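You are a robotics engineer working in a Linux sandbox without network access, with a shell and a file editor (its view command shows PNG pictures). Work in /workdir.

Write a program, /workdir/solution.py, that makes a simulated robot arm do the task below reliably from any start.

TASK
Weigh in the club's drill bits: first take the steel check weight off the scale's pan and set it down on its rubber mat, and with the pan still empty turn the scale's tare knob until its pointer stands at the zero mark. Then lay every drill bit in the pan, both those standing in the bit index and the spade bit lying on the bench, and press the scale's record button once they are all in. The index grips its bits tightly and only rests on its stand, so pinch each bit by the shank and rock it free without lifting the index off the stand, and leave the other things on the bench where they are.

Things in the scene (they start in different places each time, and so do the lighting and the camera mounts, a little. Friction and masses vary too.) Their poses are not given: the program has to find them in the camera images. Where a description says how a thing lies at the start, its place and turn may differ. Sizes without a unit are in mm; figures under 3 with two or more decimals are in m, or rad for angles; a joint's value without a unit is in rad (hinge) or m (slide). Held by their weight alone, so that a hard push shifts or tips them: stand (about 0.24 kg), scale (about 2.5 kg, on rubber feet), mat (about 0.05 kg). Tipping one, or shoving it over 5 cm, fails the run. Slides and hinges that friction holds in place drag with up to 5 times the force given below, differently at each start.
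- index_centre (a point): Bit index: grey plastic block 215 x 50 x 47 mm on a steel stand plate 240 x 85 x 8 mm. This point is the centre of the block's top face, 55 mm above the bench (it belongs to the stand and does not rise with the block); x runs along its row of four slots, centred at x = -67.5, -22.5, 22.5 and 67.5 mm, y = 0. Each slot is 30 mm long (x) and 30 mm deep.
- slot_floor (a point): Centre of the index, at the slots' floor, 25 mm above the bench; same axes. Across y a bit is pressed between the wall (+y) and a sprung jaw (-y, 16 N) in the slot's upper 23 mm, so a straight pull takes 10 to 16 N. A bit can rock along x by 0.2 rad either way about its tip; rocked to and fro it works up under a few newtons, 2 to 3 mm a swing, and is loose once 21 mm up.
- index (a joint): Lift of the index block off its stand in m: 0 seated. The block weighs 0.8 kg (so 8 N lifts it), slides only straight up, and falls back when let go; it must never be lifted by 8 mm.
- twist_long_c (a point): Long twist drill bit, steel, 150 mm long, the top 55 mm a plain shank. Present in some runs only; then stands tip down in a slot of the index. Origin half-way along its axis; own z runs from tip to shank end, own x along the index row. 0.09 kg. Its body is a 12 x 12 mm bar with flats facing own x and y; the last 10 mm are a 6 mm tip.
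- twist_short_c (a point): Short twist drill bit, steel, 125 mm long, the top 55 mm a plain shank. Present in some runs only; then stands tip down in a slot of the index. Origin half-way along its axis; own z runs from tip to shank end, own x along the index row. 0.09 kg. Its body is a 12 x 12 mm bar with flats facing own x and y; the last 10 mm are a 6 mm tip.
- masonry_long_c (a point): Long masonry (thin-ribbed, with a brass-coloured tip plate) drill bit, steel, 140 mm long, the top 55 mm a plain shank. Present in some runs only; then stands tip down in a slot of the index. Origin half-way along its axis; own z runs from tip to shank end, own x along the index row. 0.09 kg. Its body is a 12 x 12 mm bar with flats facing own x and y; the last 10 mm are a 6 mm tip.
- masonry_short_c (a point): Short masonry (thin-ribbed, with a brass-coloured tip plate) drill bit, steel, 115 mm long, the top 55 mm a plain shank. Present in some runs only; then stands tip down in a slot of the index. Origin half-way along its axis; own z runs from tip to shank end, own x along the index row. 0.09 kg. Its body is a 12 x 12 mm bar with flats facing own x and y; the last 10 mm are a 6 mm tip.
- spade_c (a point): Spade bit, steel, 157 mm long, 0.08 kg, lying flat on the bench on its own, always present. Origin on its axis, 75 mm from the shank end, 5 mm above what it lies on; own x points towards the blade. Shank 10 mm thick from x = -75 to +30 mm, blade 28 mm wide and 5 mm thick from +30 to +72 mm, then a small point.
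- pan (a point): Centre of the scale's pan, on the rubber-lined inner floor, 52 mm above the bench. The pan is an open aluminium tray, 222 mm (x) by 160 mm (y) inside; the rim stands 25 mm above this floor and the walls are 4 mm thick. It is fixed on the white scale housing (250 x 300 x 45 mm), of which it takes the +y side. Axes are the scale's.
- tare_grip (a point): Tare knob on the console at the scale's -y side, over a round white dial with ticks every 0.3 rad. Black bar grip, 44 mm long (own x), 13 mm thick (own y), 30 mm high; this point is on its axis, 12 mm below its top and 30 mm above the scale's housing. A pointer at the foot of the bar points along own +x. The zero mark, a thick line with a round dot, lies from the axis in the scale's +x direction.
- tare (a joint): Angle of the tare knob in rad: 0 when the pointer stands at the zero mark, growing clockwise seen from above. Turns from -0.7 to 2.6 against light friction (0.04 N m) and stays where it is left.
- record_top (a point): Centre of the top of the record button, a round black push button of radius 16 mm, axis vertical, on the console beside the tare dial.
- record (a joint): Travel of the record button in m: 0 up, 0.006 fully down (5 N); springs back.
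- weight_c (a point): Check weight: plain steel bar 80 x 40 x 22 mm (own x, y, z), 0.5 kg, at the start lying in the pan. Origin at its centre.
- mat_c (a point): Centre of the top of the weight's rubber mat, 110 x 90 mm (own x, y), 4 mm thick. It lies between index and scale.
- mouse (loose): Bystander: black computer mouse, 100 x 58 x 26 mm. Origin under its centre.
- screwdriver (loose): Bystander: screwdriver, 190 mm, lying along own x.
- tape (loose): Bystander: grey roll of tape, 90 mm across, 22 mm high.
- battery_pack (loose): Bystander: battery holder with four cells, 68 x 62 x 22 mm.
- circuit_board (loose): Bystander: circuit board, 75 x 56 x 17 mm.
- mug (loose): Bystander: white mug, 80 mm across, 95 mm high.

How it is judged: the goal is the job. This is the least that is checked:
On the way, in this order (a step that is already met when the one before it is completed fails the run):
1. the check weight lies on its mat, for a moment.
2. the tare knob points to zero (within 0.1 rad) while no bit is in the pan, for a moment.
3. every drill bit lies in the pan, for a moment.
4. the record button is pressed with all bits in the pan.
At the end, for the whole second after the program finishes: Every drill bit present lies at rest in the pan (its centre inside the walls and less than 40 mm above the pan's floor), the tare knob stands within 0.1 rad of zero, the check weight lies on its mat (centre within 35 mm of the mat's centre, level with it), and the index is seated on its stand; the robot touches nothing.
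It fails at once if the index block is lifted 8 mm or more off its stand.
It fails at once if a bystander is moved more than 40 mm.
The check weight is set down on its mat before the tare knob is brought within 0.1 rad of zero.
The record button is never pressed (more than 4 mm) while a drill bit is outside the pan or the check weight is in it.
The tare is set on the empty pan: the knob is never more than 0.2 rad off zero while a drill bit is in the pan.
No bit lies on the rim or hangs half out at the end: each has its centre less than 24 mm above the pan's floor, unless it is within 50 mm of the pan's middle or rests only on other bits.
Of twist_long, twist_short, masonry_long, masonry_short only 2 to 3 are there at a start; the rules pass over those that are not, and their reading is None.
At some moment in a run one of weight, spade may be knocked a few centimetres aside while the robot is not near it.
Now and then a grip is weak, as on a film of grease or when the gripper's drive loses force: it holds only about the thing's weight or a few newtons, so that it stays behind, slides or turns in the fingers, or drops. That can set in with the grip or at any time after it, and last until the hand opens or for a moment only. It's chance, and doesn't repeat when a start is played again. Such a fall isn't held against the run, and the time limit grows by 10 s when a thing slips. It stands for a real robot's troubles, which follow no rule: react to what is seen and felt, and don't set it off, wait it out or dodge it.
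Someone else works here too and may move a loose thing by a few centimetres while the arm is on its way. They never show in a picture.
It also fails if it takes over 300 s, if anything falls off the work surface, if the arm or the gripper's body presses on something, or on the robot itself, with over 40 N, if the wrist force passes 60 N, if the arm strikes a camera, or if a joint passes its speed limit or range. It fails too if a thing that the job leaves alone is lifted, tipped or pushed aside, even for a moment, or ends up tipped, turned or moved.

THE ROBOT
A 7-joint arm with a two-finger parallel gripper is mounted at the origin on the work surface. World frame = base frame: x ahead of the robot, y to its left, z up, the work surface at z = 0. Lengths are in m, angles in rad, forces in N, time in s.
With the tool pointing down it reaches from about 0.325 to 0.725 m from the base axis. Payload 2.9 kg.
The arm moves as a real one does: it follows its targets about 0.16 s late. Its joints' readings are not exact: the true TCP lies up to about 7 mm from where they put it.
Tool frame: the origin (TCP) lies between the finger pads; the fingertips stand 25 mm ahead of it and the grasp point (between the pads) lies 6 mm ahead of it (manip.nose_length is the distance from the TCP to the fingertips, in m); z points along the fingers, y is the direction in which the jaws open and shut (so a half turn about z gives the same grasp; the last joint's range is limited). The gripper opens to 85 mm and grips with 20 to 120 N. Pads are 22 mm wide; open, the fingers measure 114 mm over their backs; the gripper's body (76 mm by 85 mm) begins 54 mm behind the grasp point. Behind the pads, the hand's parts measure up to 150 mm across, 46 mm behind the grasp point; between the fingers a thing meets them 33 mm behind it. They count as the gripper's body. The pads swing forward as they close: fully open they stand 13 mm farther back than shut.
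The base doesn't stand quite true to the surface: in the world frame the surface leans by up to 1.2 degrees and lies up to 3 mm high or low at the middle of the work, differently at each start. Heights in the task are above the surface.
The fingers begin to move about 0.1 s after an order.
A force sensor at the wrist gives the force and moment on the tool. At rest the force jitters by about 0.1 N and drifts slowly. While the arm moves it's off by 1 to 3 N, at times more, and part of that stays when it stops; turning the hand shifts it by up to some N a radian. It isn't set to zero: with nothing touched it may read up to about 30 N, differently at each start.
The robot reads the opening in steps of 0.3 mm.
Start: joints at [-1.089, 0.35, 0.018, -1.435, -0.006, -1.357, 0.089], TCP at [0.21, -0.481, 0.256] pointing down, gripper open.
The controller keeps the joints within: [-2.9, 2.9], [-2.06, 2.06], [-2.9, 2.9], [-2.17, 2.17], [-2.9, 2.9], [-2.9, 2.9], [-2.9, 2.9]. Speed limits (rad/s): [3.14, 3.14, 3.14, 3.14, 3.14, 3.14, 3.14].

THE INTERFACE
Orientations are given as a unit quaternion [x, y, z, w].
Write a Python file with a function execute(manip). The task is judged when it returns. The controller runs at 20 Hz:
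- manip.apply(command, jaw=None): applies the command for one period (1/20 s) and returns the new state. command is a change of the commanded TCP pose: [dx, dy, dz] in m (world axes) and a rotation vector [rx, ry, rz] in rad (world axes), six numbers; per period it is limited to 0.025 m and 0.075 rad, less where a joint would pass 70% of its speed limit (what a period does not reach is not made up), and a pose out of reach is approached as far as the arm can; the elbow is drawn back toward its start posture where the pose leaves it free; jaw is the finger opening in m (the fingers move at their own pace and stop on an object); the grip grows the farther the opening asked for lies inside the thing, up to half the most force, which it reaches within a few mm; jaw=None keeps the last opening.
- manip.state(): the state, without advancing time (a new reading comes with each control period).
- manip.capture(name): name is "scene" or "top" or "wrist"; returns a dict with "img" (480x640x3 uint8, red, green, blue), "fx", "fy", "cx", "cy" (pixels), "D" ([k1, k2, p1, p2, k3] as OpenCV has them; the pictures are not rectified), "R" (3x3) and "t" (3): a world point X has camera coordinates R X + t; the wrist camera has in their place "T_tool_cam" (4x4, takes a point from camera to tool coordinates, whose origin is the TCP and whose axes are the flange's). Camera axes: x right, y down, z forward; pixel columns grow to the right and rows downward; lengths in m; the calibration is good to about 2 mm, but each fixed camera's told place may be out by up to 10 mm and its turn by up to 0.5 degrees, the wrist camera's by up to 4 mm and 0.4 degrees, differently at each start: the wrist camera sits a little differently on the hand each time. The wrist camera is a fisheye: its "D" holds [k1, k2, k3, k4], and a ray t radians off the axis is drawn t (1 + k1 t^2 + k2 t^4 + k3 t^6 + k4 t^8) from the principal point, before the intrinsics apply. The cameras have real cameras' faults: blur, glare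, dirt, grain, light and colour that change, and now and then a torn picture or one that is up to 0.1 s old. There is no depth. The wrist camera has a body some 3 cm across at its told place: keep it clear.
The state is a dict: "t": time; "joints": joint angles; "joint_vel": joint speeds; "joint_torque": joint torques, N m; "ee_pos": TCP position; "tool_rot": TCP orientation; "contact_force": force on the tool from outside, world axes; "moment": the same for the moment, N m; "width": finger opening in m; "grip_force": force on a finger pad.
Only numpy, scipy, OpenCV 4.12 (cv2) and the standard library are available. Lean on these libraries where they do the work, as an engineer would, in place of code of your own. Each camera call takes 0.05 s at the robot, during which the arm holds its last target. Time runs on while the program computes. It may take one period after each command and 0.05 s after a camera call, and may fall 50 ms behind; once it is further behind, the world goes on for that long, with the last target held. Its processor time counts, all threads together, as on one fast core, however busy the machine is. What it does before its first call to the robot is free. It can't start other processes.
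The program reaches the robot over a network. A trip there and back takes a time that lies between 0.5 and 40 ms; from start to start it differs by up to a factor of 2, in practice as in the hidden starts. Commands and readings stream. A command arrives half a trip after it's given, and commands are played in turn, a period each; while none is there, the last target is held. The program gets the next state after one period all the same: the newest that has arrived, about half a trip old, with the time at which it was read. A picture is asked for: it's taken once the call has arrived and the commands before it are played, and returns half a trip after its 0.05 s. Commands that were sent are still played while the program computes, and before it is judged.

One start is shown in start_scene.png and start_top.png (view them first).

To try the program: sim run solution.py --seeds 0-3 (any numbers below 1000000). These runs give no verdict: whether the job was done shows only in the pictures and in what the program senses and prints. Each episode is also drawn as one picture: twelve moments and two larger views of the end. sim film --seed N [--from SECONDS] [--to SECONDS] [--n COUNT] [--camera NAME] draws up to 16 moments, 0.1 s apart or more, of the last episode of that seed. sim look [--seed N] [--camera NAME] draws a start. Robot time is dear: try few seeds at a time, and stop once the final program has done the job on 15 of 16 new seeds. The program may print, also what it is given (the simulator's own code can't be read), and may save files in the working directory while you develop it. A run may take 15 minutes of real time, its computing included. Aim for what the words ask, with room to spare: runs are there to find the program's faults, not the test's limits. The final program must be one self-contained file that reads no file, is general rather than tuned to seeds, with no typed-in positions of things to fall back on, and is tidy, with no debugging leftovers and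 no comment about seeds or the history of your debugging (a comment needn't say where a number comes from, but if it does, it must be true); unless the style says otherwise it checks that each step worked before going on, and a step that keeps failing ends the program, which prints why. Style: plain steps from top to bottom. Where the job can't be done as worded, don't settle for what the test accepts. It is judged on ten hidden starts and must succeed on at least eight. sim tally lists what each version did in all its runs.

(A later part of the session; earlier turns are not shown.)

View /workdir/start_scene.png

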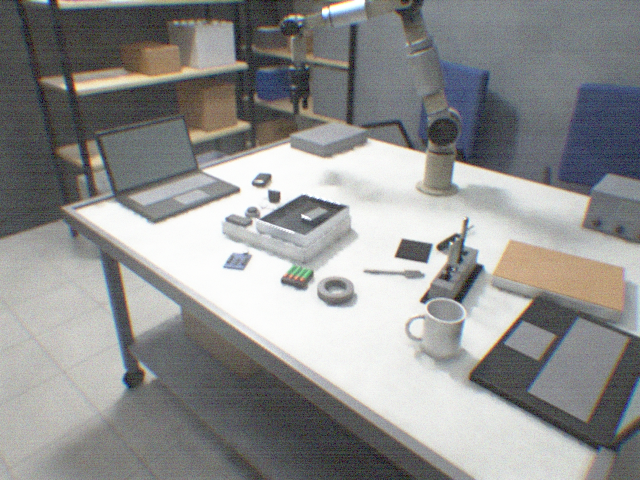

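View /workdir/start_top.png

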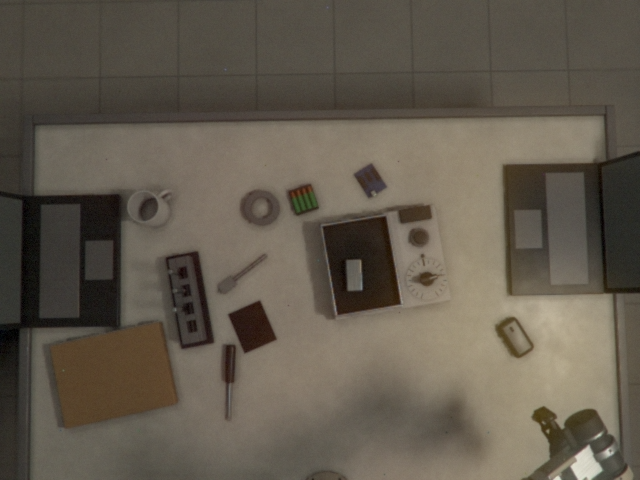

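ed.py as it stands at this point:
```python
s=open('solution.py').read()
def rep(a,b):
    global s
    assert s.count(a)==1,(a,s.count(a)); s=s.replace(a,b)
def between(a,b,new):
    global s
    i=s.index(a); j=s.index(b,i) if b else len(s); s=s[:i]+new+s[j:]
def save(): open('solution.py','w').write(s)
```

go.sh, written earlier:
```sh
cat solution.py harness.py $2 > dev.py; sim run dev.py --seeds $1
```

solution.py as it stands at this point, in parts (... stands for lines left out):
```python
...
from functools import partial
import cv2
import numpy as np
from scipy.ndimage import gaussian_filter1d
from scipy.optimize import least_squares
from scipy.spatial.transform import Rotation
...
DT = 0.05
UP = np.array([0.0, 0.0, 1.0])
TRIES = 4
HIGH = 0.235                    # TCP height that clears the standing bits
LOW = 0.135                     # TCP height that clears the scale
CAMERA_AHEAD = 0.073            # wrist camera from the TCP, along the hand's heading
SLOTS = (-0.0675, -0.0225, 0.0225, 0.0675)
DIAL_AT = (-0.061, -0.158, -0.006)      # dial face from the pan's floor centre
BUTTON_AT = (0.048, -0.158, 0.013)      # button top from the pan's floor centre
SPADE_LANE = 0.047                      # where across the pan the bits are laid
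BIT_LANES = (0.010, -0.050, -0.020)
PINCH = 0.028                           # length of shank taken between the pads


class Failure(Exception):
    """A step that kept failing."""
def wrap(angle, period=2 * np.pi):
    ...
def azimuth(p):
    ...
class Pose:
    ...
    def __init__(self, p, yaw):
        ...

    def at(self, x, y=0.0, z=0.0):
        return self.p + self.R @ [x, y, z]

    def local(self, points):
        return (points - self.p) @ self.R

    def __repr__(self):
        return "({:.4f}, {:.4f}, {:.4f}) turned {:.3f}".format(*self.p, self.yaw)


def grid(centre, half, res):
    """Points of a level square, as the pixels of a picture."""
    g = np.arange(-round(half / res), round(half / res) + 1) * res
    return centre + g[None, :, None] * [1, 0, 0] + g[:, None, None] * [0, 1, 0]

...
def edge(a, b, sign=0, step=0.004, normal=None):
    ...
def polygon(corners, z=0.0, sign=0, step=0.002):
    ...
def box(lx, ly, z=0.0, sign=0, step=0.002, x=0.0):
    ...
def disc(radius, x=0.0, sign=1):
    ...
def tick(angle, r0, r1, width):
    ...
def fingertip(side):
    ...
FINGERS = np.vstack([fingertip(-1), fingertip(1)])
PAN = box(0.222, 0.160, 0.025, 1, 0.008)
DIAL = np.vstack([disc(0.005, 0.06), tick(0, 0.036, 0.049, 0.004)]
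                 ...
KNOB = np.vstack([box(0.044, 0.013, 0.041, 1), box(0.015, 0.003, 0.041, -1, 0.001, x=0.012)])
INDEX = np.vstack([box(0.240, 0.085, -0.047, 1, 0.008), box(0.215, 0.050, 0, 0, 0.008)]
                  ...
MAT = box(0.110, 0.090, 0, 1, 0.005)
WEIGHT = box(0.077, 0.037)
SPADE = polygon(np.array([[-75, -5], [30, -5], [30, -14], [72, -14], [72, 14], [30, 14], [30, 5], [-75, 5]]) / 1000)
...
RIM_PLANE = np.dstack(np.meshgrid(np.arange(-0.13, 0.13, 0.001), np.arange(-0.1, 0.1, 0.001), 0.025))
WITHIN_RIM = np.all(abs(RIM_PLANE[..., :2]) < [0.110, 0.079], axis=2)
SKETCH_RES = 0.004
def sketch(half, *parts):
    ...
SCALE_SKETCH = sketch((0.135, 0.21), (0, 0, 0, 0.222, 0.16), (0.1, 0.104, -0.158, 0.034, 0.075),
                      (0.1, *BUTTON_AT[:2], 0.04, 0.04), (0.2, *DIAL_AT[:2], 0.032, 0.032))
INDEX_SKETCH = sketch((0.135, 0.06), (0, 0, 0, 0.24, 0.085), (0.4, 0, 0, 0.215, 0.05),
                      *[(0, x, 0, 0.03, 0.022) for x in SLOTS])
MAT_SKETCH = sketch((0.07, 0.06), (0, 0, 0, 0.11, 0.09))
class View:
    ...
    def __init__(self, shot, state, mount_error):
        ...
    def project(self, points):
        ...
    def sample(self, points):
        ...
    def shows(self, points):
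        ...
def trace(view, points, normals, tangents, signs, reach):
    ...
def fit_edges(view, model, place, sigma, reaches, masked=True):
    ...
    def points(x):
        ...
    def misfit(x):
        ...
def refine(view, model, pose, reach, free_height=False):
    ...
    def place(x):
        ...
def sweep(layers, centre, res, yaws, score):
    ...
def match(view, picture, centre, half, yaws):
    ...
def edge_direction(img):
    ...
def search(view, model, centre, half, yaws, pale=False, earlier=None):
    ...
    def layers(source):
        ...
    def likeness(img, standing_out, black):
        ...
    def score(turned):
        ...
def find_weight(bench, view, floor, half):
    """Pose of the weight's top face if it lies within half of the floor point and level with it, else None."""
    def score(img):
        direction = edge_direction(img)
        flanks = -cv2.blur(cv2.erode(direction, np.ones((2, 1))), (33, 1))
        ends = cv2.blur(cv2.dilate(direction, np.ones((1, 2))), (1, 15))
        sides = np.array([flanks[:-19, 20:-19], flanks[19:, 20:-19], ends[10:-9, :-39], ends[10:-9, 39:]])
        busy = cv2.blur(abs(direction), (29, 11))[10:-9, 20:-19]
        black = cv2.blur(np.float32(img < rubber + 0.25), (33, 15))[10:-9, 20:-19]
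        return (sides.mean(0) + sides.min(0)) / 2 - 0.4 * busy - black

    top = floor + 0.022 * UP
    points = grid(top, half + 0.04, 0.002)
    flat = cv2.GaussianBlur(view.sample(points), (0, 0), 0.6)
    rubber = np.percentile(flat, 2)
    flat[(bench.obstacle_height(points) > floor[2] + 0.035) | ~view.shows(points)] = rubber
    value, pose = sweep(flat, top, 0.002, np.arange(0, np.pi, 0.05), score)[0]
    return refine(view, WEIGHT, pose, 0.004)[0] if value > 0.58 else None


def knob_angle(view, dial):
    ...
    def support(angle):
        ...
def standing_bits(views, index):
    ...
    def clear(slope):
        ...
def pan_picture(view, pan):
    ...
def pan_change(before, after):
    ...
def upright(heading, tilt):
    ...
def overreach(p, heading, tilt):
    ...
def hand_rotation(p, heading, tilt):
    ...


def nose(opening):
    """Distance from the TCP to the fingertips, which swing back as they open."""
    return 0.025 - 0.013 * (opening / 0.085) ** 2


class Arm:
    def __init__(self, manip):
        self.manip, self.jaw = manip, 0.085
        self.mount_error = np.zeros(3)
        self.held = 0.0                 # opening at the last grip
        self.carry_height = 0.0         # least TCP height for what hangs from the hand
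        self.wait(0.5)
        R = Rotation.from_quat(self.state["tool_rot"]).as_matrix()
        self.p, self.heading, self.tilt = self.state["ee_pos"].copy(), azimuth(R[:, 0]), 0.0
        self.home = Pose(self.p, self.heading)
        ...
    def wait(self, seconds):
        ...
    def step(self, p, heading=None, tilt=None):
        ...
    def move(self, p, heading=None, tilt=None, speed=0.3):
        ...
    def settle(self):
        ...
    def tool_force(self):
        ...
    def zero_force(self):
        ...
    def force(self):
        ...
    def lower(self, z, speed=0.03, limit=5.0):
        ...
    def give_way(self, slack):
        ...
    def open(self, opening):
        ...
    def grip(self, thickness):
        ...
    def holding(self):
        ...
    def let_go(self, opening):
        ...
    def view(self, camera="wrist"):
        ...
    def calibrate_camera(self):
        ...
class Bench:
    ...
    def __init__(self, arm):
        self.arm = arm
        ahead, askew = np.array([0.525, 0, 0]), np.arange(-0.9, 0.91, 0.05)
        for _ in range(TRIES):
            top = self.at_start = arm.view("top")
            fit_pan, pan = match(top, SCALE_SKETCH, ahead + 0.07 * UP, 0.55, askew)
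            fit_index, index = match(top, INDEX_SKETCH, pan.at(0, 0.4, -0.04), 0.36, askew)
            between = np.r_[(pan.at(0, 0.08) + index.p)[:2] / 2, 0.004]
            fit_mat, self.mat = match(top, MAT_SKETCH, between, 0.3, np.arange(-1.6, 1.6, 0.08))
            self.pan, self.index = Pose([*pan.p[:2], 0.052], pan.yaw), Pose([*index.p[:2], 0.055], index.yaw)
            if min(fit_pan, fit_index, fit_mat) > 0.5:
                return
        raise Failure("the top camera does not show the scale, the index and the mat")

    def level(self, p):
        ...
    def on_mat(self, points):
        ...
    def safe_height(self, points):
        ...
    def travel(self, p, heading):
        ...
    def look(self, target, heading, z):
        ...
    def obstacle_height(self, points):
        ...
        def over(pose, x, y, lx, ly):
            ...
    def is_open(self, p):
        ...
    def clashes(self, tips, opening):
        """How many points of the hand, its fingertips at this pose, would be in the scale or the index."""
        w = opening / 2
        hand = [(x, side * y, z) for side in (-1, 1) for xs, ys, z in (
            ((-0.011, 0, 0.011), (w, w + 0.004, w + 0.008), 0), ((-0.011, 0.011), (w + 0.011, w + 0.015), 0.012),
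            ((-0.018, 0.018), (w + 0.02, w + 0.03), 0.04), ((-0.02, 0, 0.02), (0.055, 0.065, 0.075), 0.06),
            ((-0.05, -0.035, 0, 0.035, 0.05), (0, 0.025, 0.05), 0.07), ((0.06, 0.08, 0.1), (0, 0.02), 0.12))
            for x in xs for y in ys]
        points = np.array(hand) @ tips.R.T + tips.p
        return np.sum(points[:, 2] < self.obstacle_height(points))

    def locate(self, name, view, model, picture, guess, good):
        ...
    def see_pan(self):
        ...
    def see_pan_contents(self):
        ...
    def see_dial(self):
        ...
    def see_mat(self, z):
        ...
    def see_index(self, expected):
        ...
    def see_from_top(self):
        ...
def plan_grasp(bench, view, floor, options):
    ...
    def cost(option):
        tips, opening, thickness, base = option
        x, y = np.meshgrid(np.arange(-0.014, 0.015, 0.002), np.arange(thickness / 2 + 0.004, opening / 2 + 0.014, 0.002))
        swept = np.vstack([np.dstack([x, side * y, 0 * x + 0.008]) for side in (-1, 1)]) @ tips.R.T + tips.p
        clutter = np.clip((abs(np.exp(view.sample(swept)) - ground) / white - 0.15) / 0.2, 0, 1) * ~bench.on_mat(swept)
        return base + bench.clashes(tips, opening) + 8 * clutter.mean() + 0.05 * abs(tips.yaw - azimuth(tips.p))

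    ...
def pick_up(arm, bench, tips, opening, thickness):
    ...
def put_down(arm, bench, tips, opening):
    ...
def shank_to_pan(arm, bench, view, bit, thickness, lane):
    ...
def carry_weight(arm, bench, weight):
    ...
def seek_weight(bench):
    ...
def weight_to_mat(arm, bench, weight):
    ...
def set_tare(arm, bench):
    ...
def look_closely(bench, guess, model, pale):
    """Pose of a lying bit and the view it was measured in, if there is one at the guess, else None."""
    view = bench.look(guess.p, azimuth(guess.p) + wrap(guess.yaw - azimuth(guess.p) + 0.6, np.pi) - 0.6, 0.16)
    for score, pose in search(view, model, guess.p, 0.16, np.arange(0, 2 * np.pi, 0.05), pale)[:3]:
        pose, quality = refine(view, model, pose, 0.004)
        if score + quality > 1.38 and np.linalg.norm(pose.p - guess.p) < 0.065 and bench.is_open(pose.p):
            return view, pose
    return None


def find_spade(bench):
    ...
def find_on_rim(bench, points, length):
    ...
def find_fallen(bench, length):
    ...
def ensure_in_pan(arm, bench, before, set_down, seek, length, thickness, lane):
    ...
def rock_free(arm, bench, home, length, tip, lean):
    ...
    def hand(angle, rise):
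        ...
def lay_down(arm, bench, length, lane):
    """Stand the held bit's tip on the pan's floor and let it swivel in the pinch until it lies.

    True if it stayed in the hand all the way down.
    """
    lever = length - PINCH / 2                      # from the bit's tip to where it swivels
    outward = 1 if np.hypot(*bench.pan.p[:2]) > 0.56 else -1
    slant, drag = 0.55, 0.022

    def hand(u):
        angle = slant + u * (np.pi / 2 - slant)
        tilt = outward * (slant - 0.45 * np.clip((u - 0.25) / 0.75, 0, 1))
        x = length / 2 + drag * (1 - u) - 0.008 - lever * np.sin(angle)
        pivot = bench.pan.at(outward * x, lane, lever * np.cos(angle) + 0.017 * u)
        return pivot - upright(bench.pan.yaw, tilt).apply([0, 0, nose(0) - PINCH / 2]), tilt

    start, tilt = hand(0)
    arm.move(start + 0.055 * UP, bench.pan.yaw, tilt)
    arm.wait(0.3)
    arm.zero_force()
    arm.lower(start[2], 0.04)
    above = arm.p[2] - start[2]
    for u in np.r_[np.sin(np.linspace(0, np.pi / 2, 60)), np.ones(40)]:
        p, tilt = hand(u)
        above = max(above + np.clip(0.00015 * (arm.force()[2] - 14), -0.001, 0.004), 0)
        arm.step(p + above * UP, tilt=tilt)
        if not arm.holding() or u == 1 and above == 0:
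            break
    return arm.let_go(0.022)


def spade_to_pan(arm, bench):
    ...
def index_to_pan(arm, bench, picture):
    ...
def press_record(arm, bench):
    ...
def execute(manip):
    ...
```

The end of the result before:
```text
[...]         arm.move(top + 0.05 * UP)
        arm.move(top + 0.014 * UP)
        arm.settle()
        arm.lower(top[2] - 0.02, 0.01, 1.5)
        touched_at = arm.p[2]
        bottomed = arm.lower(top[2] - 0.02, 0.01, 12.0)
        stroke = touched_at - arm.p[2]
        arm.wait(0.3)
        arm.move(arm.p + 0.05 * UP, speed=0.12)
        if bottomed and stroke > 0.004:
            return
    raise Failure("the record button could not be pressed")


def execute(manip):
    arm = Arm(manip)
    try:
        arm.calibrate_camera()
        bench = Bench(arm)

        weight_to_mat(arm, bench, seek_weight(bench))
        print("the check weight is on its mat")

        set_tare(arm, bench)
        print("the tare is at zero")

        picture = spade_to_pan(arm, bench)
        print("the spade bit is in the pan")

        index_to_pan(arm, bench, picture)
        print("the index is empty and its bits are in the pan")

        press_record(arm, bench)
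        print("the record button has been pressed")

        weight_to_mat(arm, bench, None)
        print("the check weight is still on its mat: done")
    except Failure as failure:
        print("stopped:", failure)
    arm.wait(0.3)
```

```bash
cd /workdir; python3 - <<'E'
import ed
from ed import *
rep('''
    def __repr__(self):
        return "({:.4f}, {:.4f}, {:.4f}) turned {:.3f}".format(*self.p, self.yaw)
''','')
rep('''        x, y = np.meshgrid(np.arange(-0.014, 0.015, 0.002), np.arange(thickness / 2 + 0.004, opening / 2 + 0.014, 0.002))
''','''        x, y = np.meshgrid(np.arange(-0.014, 0.015, 0.002),
                           np.arange(thickness / 2 + 0.004, opening / 2 + 0.014, 0.002))
''')
rep('''    def score(img):
        direction = edge_direction(img)
''','''    def score(img):
        """Four clear sides, 39 by 19 pixels apart, around a plain face that is not black."""
        direction = edge_direction(img)
''')
rep('''DIAL_AT = (-0.061, -0.158, -0.006)      # dial face from the pan's floor centre
BUTTON_AT = (0.048, -0.158, 0.013)      # button top from the pan's floor centre
''','''DIAL_AT = (-0.061, -0.158, -0.006)      # the scale's own layout: dial face and button top
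BUTTON_AT = (0.048, -0.158, 0.013)      # from the centre of the pan's floor
''')
rep('''        ahead, askew = np.array([0.525, 0, 0]), np.arange(-0.9, 0.91, 0.05)
''','''        mid_reach, askew = np.array([0.525, 0, 0]), np.arange(-0.9, 0.91, 0.05)
''')
rep("ahead + 0.07 * UP","mid_reach + 0.07 * UP")
rep('''class Arm:
''','''class Arm:
    """The commanded pose (TCP place, heading, tilt) and the moves, feel and sight built on it."""

''')
rep('''        w = opening / 2
''','''        w = opening / 2     # the rows below: pads, finger backs, links, knuckles, body, camera
''')
rep('''"""Pose of a lying bit and the view it was measured in, if there is one at the guess, else None."""''','''"""A close view and the pose of a lying bit, if there is one at the guess, else None."""''')
rep('''    above = arm.p[2] - start[2]
''','''    above = arm.p[2] - start[2]                     # how far the hand stays over its path to limit the push
''')
ed.save()
E
mkdir -p lk; for s in $(seq 500 529); do f=$(sim look --seed $s --camera top | sed 's/picture: //'); cp $f lk/$s.png; done
cat > t12.py <<'E'
from solution import *
import pickle,glob
c=pickle.load(open('d/p0.pkl','rb'))[0];ims=[]
class A:
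    def view(s,n): return View(c,c['state'],0)
for f in sorted(glob.glob('lk/*.png')):
    im=cv2.imread(f);c['img']=im[...,::-1].copy();b=Bench(A());v=A().view(0)
    im=np.clip(im*(170/np.median(im[150:400])),0,255).astype('u1')
    for M,p,col in((PAN,b.pan,(0,0,255)),(INDEX,b.index,(0,255,0)),(MAT,b.mat,(255,0,255))):
        for u in v.project(M[:,:3]@p.R.T+p.p): cv2.circle(im,tuple(np.round(u).astype(int)),1,col,-1)
    ims.append(cv2.resize(im[130:430,110:510],(320,240),interpolation=cv2.INTER_AREA))
cv2.imwrite('m.png',np.vstack([np.hstack(ims[i*6:i*6+6]) for i in range(5)]))
E
python3 t12.py
```

View /workdir/m.png

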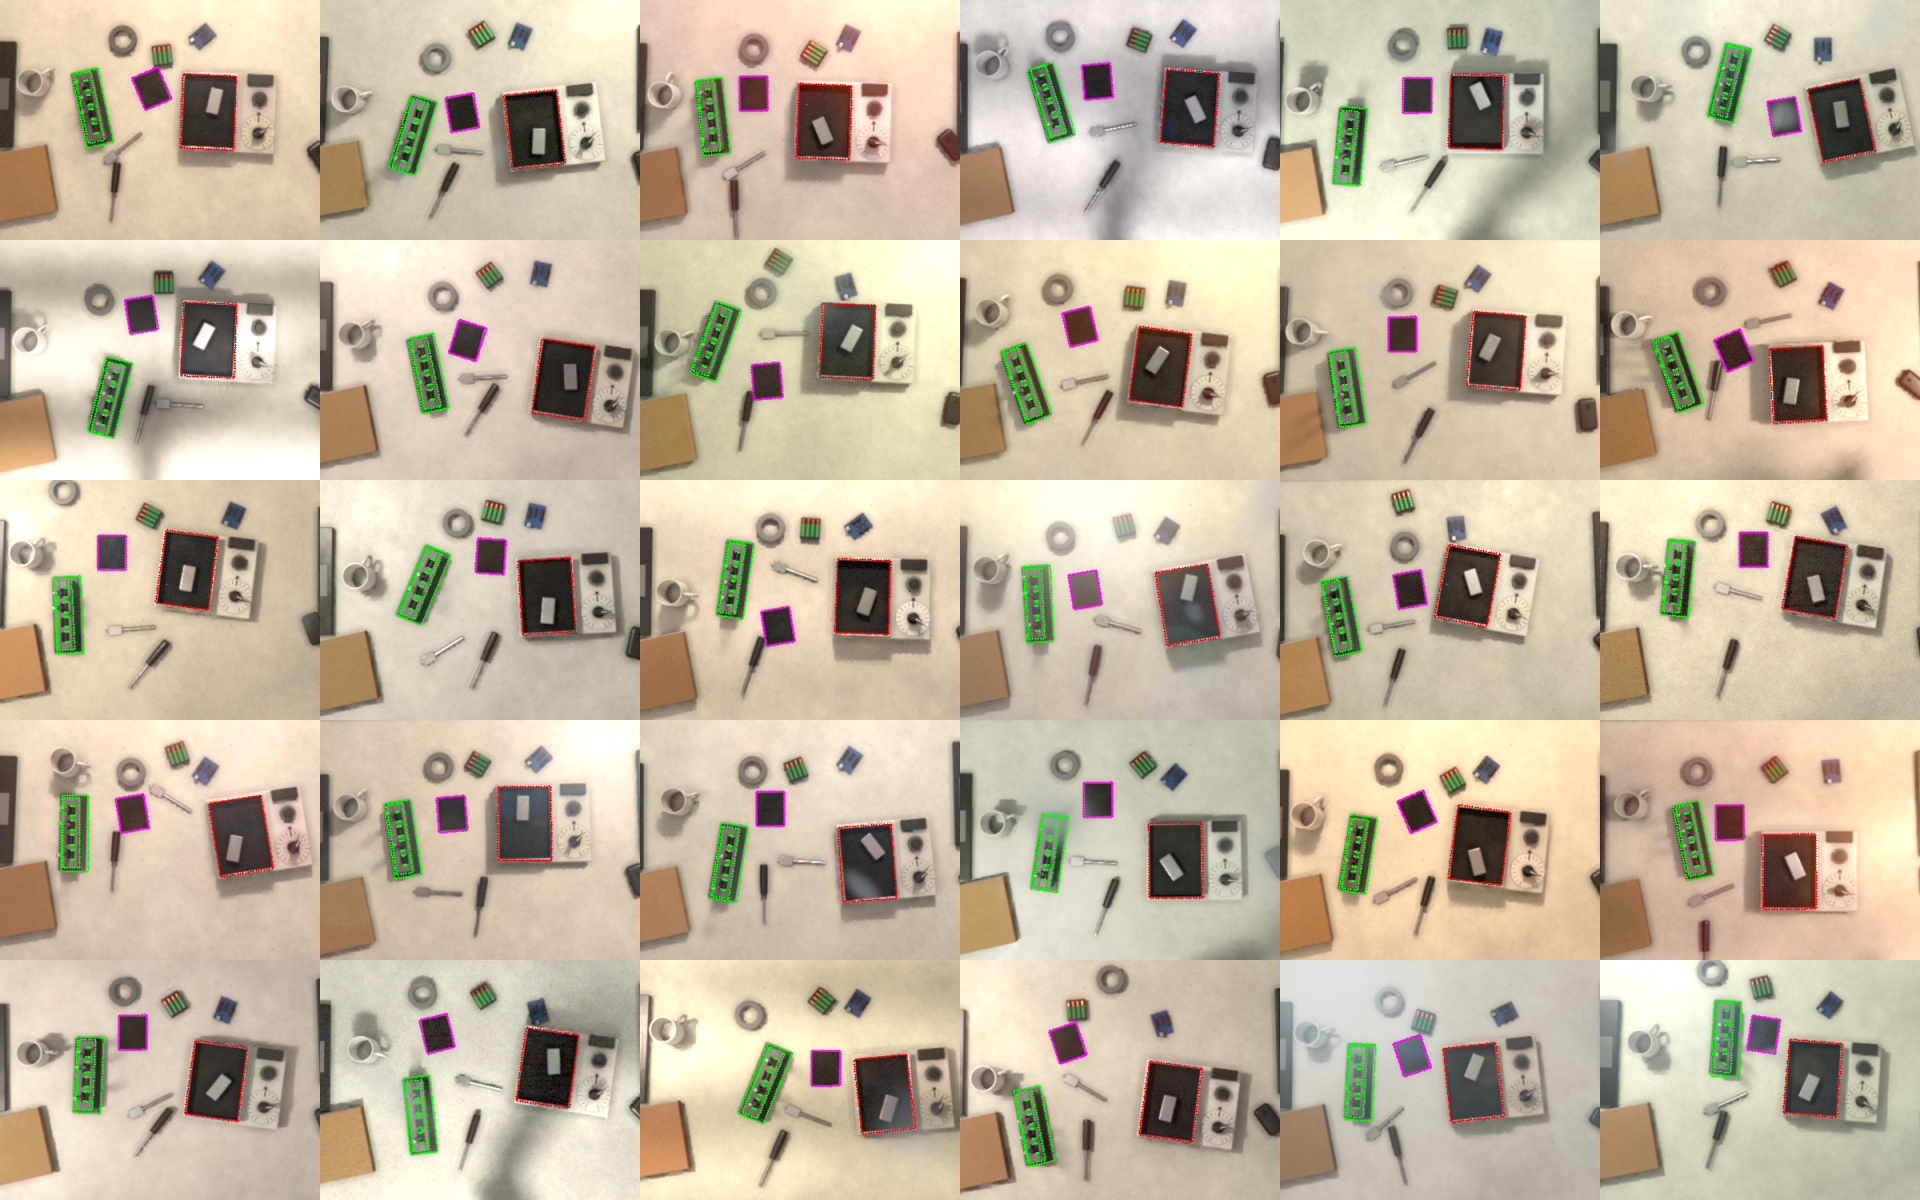

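```bash
cd /workdir; sed -i 's/if min(fit_pan, fit_index, fit_mat) > 0.5:/if min(fit_pan, fit_index, fit_mat) > 0.4:/' solution.py solution_dev.py
cat > fin.sh <<'E'
sim run solution.py --seeds $1 > fin_$1.txt
grep -v 'printed\| is on its\|is at zero\|is in the pan\|is empty\|been pressed' fin_$1.txt | sed 's/peaks (.*limit)//'
python3 - $1 <<'P'
import sys,re,cv2,numpy as np
fs=re.findall(r'picture: (\S+)',open(f'fin_{sys.argv[1]}.txt').read())
ims=[cv2.imread(f)[675:] for f in fs]
ims=[np.hstack([i[:330,60:540],i[70:400,680:1160]]) for i in ims]
while len(ims)%2: ims.append(ims[0]*0)
cv2.imwrite('m.png',np.vstack([np.hstack(ims[i:i+2]) for i in range(0,len(ims),2)]))
P
E
sh fin.sh 100-105
```

View /workdir/m.png

```text
seed 100: ran (171.45 s, 2.69 s of it while the program computed)
  : {'wrist_N': 16.85, 'joint_speed': 0.42}; upsets: ['spade knocked at 8.7 s']
    the check weight is still on its mat: done
seed 101: ran (158.0 s, 1.97 s of it while the program computed)
  : {'wrist_N': 18.06, 'joint_speed': 0.39}; upsets: ['weight knocked at 32.5 s']
    the check weight is still on its mat: done
seed 102: ran (110.97 s, 4.49 s of it while the program computed)
  : {'wrist_N': 13.4, 'joint_speed': 0.44}; upsets: ['spade knocked at 11.6 s', 'mat was moved 26 mm at 12.8 s']
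    stopped: a bit could not be found or laid in the pan
seed 103: ran (150.13 s, 1.9 s of it while the program computed)
  : {'wrist_N': 16.64, 'joint_speed': 0.5}; upsets: ['mat was moved 18 mm at 5.6 s', 'spade knocked at 25.0 s']
    the check weight is still on its mat: done
seed 104: ran (188.15 s, 3.3 s of it while the program computed)
  : {'wrist_N': 18.15, 'joint_speed': 0.49}; upsets: ['weight knocked at 31.0 s']
    the check weight is still on its mat: done
seed 105: ran (209.83 s, 2.15 s of it while the program computed)
  : {'wrist_N': 18.03, 'joint_speed': 0.38}; upsets: ['mat was moved 29 mm at 12.7 s', 'weight knocked at 31.1 s']
    the check weight is still on its mat: done
seed 100 drawn, picture: /workdir/pics/film_38_100.png
seed 101 drawn, picture: /workdir/pics/film_38_101.png
seed 102 drawn, picture: /workdir/pics/film_38_102.png
seed 103 drawn, picture: /workdir/pics/film_38_103.png
seed 104 drawn, picture: /workdir/pics/film_38_104.png
seed 105 drawn, picture: /workdir/pics/film_38_105.png
6 run
```

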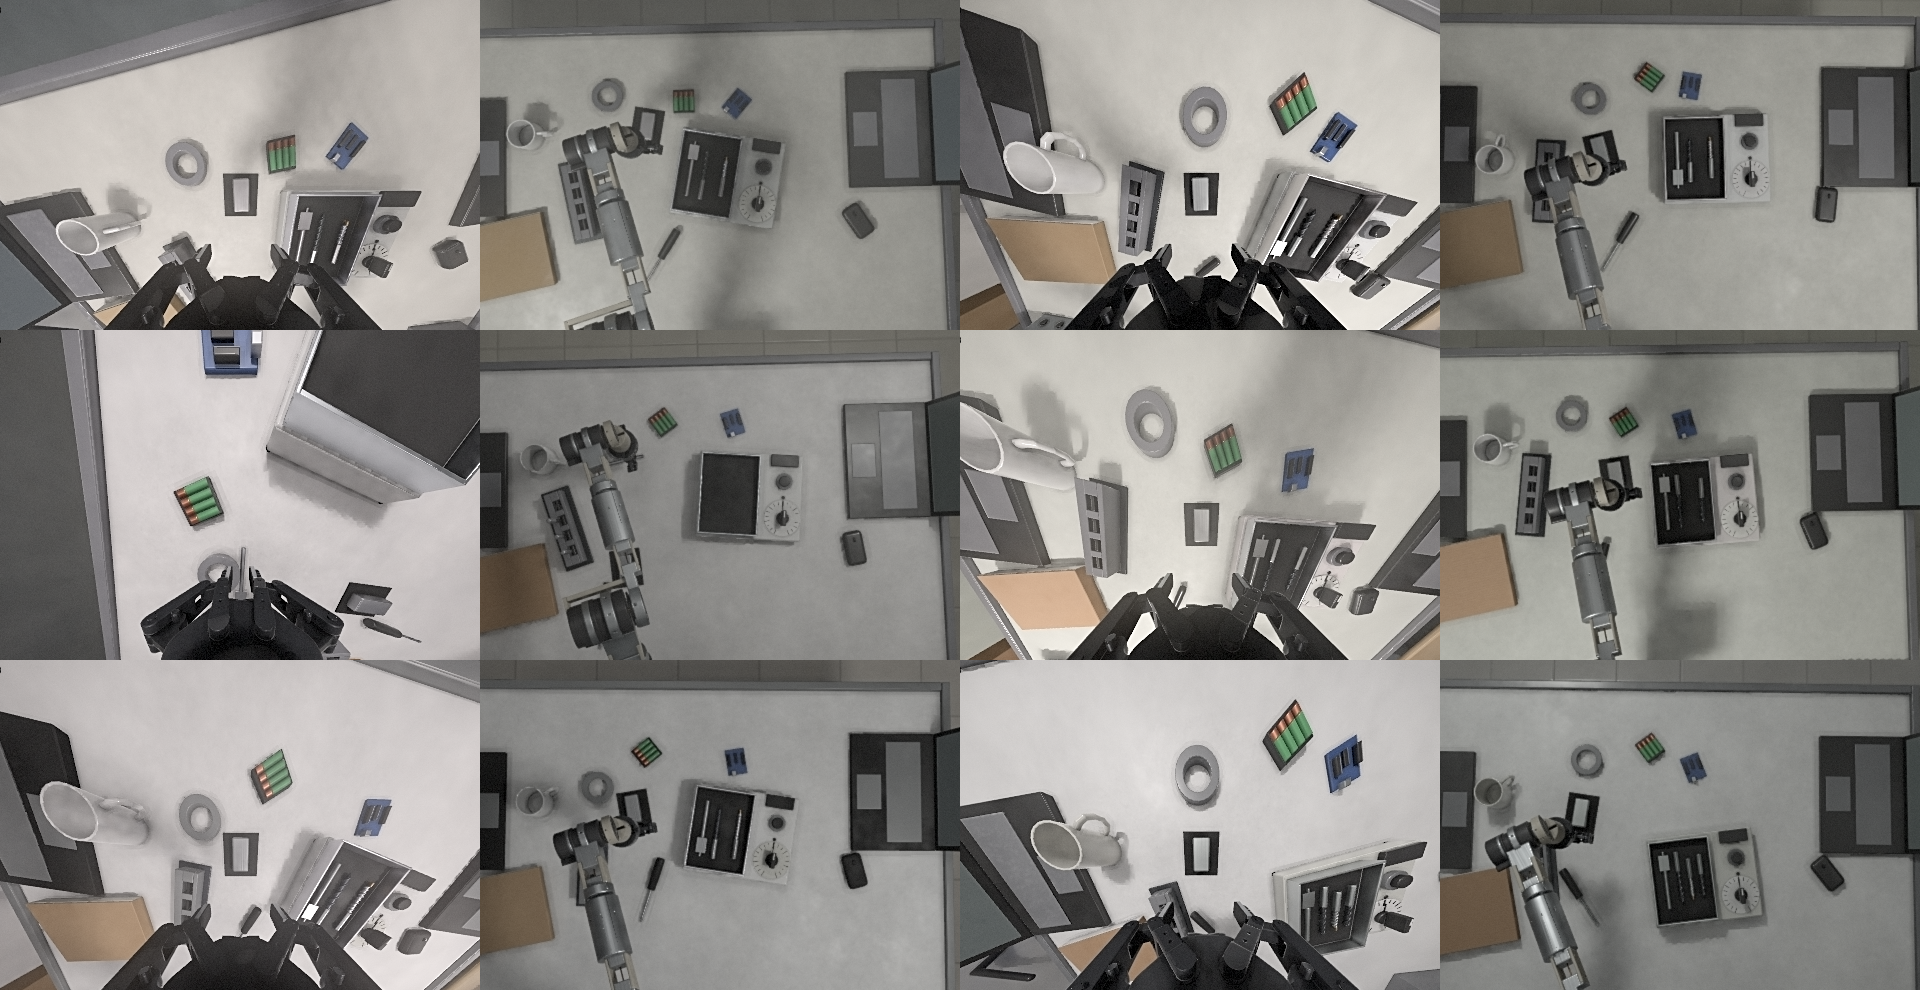

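```bash
cd /workdir; cat >> harness.py <<'E'
Pose.__repr__=lambda s:"({:.4f} {:.4f} {:.4f} | {:.3f})".format(*s.p,s.yaw)
def _wrap(name,fmt):
    f=globals()[name]
    def g(*a,**k):
        r=f(*a,**k);print(' ',name,fmt(a,r));return r
    globals()[name]=g
_wrap('search',lambda a,r:[(round(s,2),p) for s,p in r[:3]])
_wrap('look_closely',lambda a,r:(a[1],r and r[1]))
_wrap('pick_up',lambda a,r:(a[2:],r))
_wrap('find_weight',lambda a,r:r)
_wrap('pan_change',lambda a,r:(r[:2],r[2] is not None))
_wrap('standing_bits',lambda a,r:(a[1],[(round(b[0],3),round(b[2],2)) for b in r]))
_wrap('rock_free',lambda a,r:r)
E
sh go.sh 102 | cut -c1-260 | tee log_102.txt; sim film --seed 102 --camera top --from 8 --to 40 --n 4
```

```text
seed 102: ran (116.28 s, 4.48 s of it while the program computed)
  peaks (forces smoothed over 0.04 s; joint_speed as a share of its limit): {'wrist_N': 15.18, 'joint_speed': 0.46}; upsets: ['spade knocked at 11.6 s', 'mat was moved 26 mm at 12.9 s']
  printed:
       3.9 c2   find_weight (0.5630 -0.1228 0.0775 | 0.423)
       5.2 c3   find_weight (0.5631 -0.1204 0.0775 | 0.432)
      11.7 c3   pick_up (((0.5631 -0.1204 0.0605 | 0.432), 0.056, 0.04), True)
      21.0 c5   find_weight (0.3857 0.1764 0.0291 | 0.086)
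      21.0 c5 the check weight is on its mat
      35.1 c8 the tare is at zero
      39.0 c10   search [(0.9, (0.7064 0.1960 0.0068 | 1.860)), (0.76, (0.5599 -0.0852 0.0068 | 0.000)), (0.73, (0.6442 -0.0918 0.0068 | 2.940))]
      41.3 c11   search [(0.98, (0.7031 0.1930 0.0068 | 1.850)), (0.61, (0.7156 0.1507 0.0068 | 5.000)), (0.55, (0.7044 0.1873 0.0068 | 4.950))]
      41.3 c11   look_closely ((0.7064 0.1960 0.0068 | 1.860), (0.7026 0.1943 0.0068 | 1.843))
      46.5 c11   pick_up (((0.7161 0.1462 0.0028 | -1.298), 0.026000000000000002, 0.01), False)
      49.4 c12   pan_change ((np.float64(0.0), np.float64(0.0)), False)
      51.7 c13   search [(0.89, (0.7062 0.1956 0.0067 | 1.860)), (0.76, (0.6117 -0.0895 0.0067 | 0.000)), (0.73, (0.6200 -0.0893 0.0067 | 2.940))]
      54.0 c14   search [(0.94, (0.7024 0.1943 0.0067 | 1.900)), (0.6, (0.7154 0.1504 0.0067 | 5.000)), (0.56, (0.7037 0.1875 0.0067 | 5.200))]
      54.0 c14   look_closely ((0.7062 0.1956 0.0067 | 1.860), (0.7046 0.1954 0.0067 | 1.878))
      59.1 c14   pick_up (((0.7198 0.1477 0.0027 | -1.263), 0.026000000000000002, 0.01), False)
      61.9 c15   pan_change ((np.float64(0.0), np.float64(0.0)), False)
      64.3 c16   search [(0.89, (0.7062 0.1956 0.0066 | 1.860)), (0.77, (0.5557 -0.0855 0.0066 | 0.000)), (0.73, (0.6060 -0.0885 0.0066 | 2.940))]
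      66.6 c17   search [(0.96, (0.7007 0.2003 0.0066 | 1.850)), (0.6, (0.7154 0.1504 0.0066 | 5.000)), (0.55, (0.7051 0.1885 0.0066 | 5.150))]
      66.6 c17   look_closely ((0.7062 0.1956 0.0066 | 1.860), (0.7009 0.2001 0.0066 | 1.842))
      71.7 c17   pick_up (((0.7143 0.1519 0.0026 | -1.299), 0.026000000000000002, 0.01), False)
      74.5 c18   pan_change ((np.float64(0.0), np.float64(0.0)), False)
      76.8 c19   search [(0.87, (0.7043 0.1952 0.0066 | 1.860)), (0.77, (0.5597 -0.0854 0.0066 | 0.000)), (0.73, (0.6561 -0.0925 0.0066 | 2.940))]
      79.2 c20   search [(0.95, (0.7029 0.1927 0.0066 | 1.850)), (0.6, (0.7021 0.1883 0.0066 | 5.000)), (0.57, (0.7157 0.1505 0.0066 | 5.050))]
      79.2 c20   look_closely ((0.7043 0.1952 0.0066 | 1.860), (0.7033 0.1951 0.0066 | 1.883))
      84.2 c20   pick_up (((0.7186 0.1475 0.0026 | -1.259), 0.026000000000000002, 0.01), False)
      87.0 c21   pan_change ((np.float64(0.0), np.float64(0.0)), False)
      89.3 c22   search [(0.9, (0.7037 0.1971 0.0067 | 1.860)), (0.77, (0.5597 -0.0855 0.0067 | 0.000)), (0.75, (0.6059 -0.0884 0.0067 | 2.940))]
      91.6 c23   search [(0.95, (0.7006 0.1939 0.0067 | 1.900)), (0.6, (0.7135 0.1499 0.0067 | 5.000)), (0.57, (0.7022 0.1872 0.0067 | 5.200))]
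      91.6 c23   look_closely ((0.7037 0.1971 0.0067 | 1.860), (0.7026 0.1944 0.0067 | 1.882))
      96.6 c23   pick_up (((0.7179 0.1468 0.0027 | -1.260), 0.026000000000000002, 0.01), False)
      99.4 c24   pan_change ((np.float64(0.0), np.float64(0.0)), False)
     101.8 c25   search [(0.87, (0.7018 0.1964 0.0066 | 1.860)), (0.77, (0.5557 -0.0855 0.0066 | 0.000)), (0.73, (0.5515 -0.0893 0.0066 | 3.060))]
     104.1 c26   search [(0.99, (0.6985 0.1934 0.0066 | 1.850)), (0.61, (0.7116 0.1493 0.0066 | 5.000)), (0.57, (0.7003 0.1858 0.0066 | 4.950))]
     104.1 c26   look_closely ((0.7018 0.1964 0.0066 | 1.860), (0.6988 0.1942 0.0066 | 1.816))
     109.1 c26   pick_up (((0.7109 0.1457 0.0026 | -1.326), 0.026000000000000002, 0.01), False)
     109.1 c26 stopped: a bit could not be found or laid in the pan
    d/r_454015.pkl
seed 102 drawn, picture: /workdir/pics/film_39_102.png
1 run
picture: /workdir/pics/part_0_102.png
```

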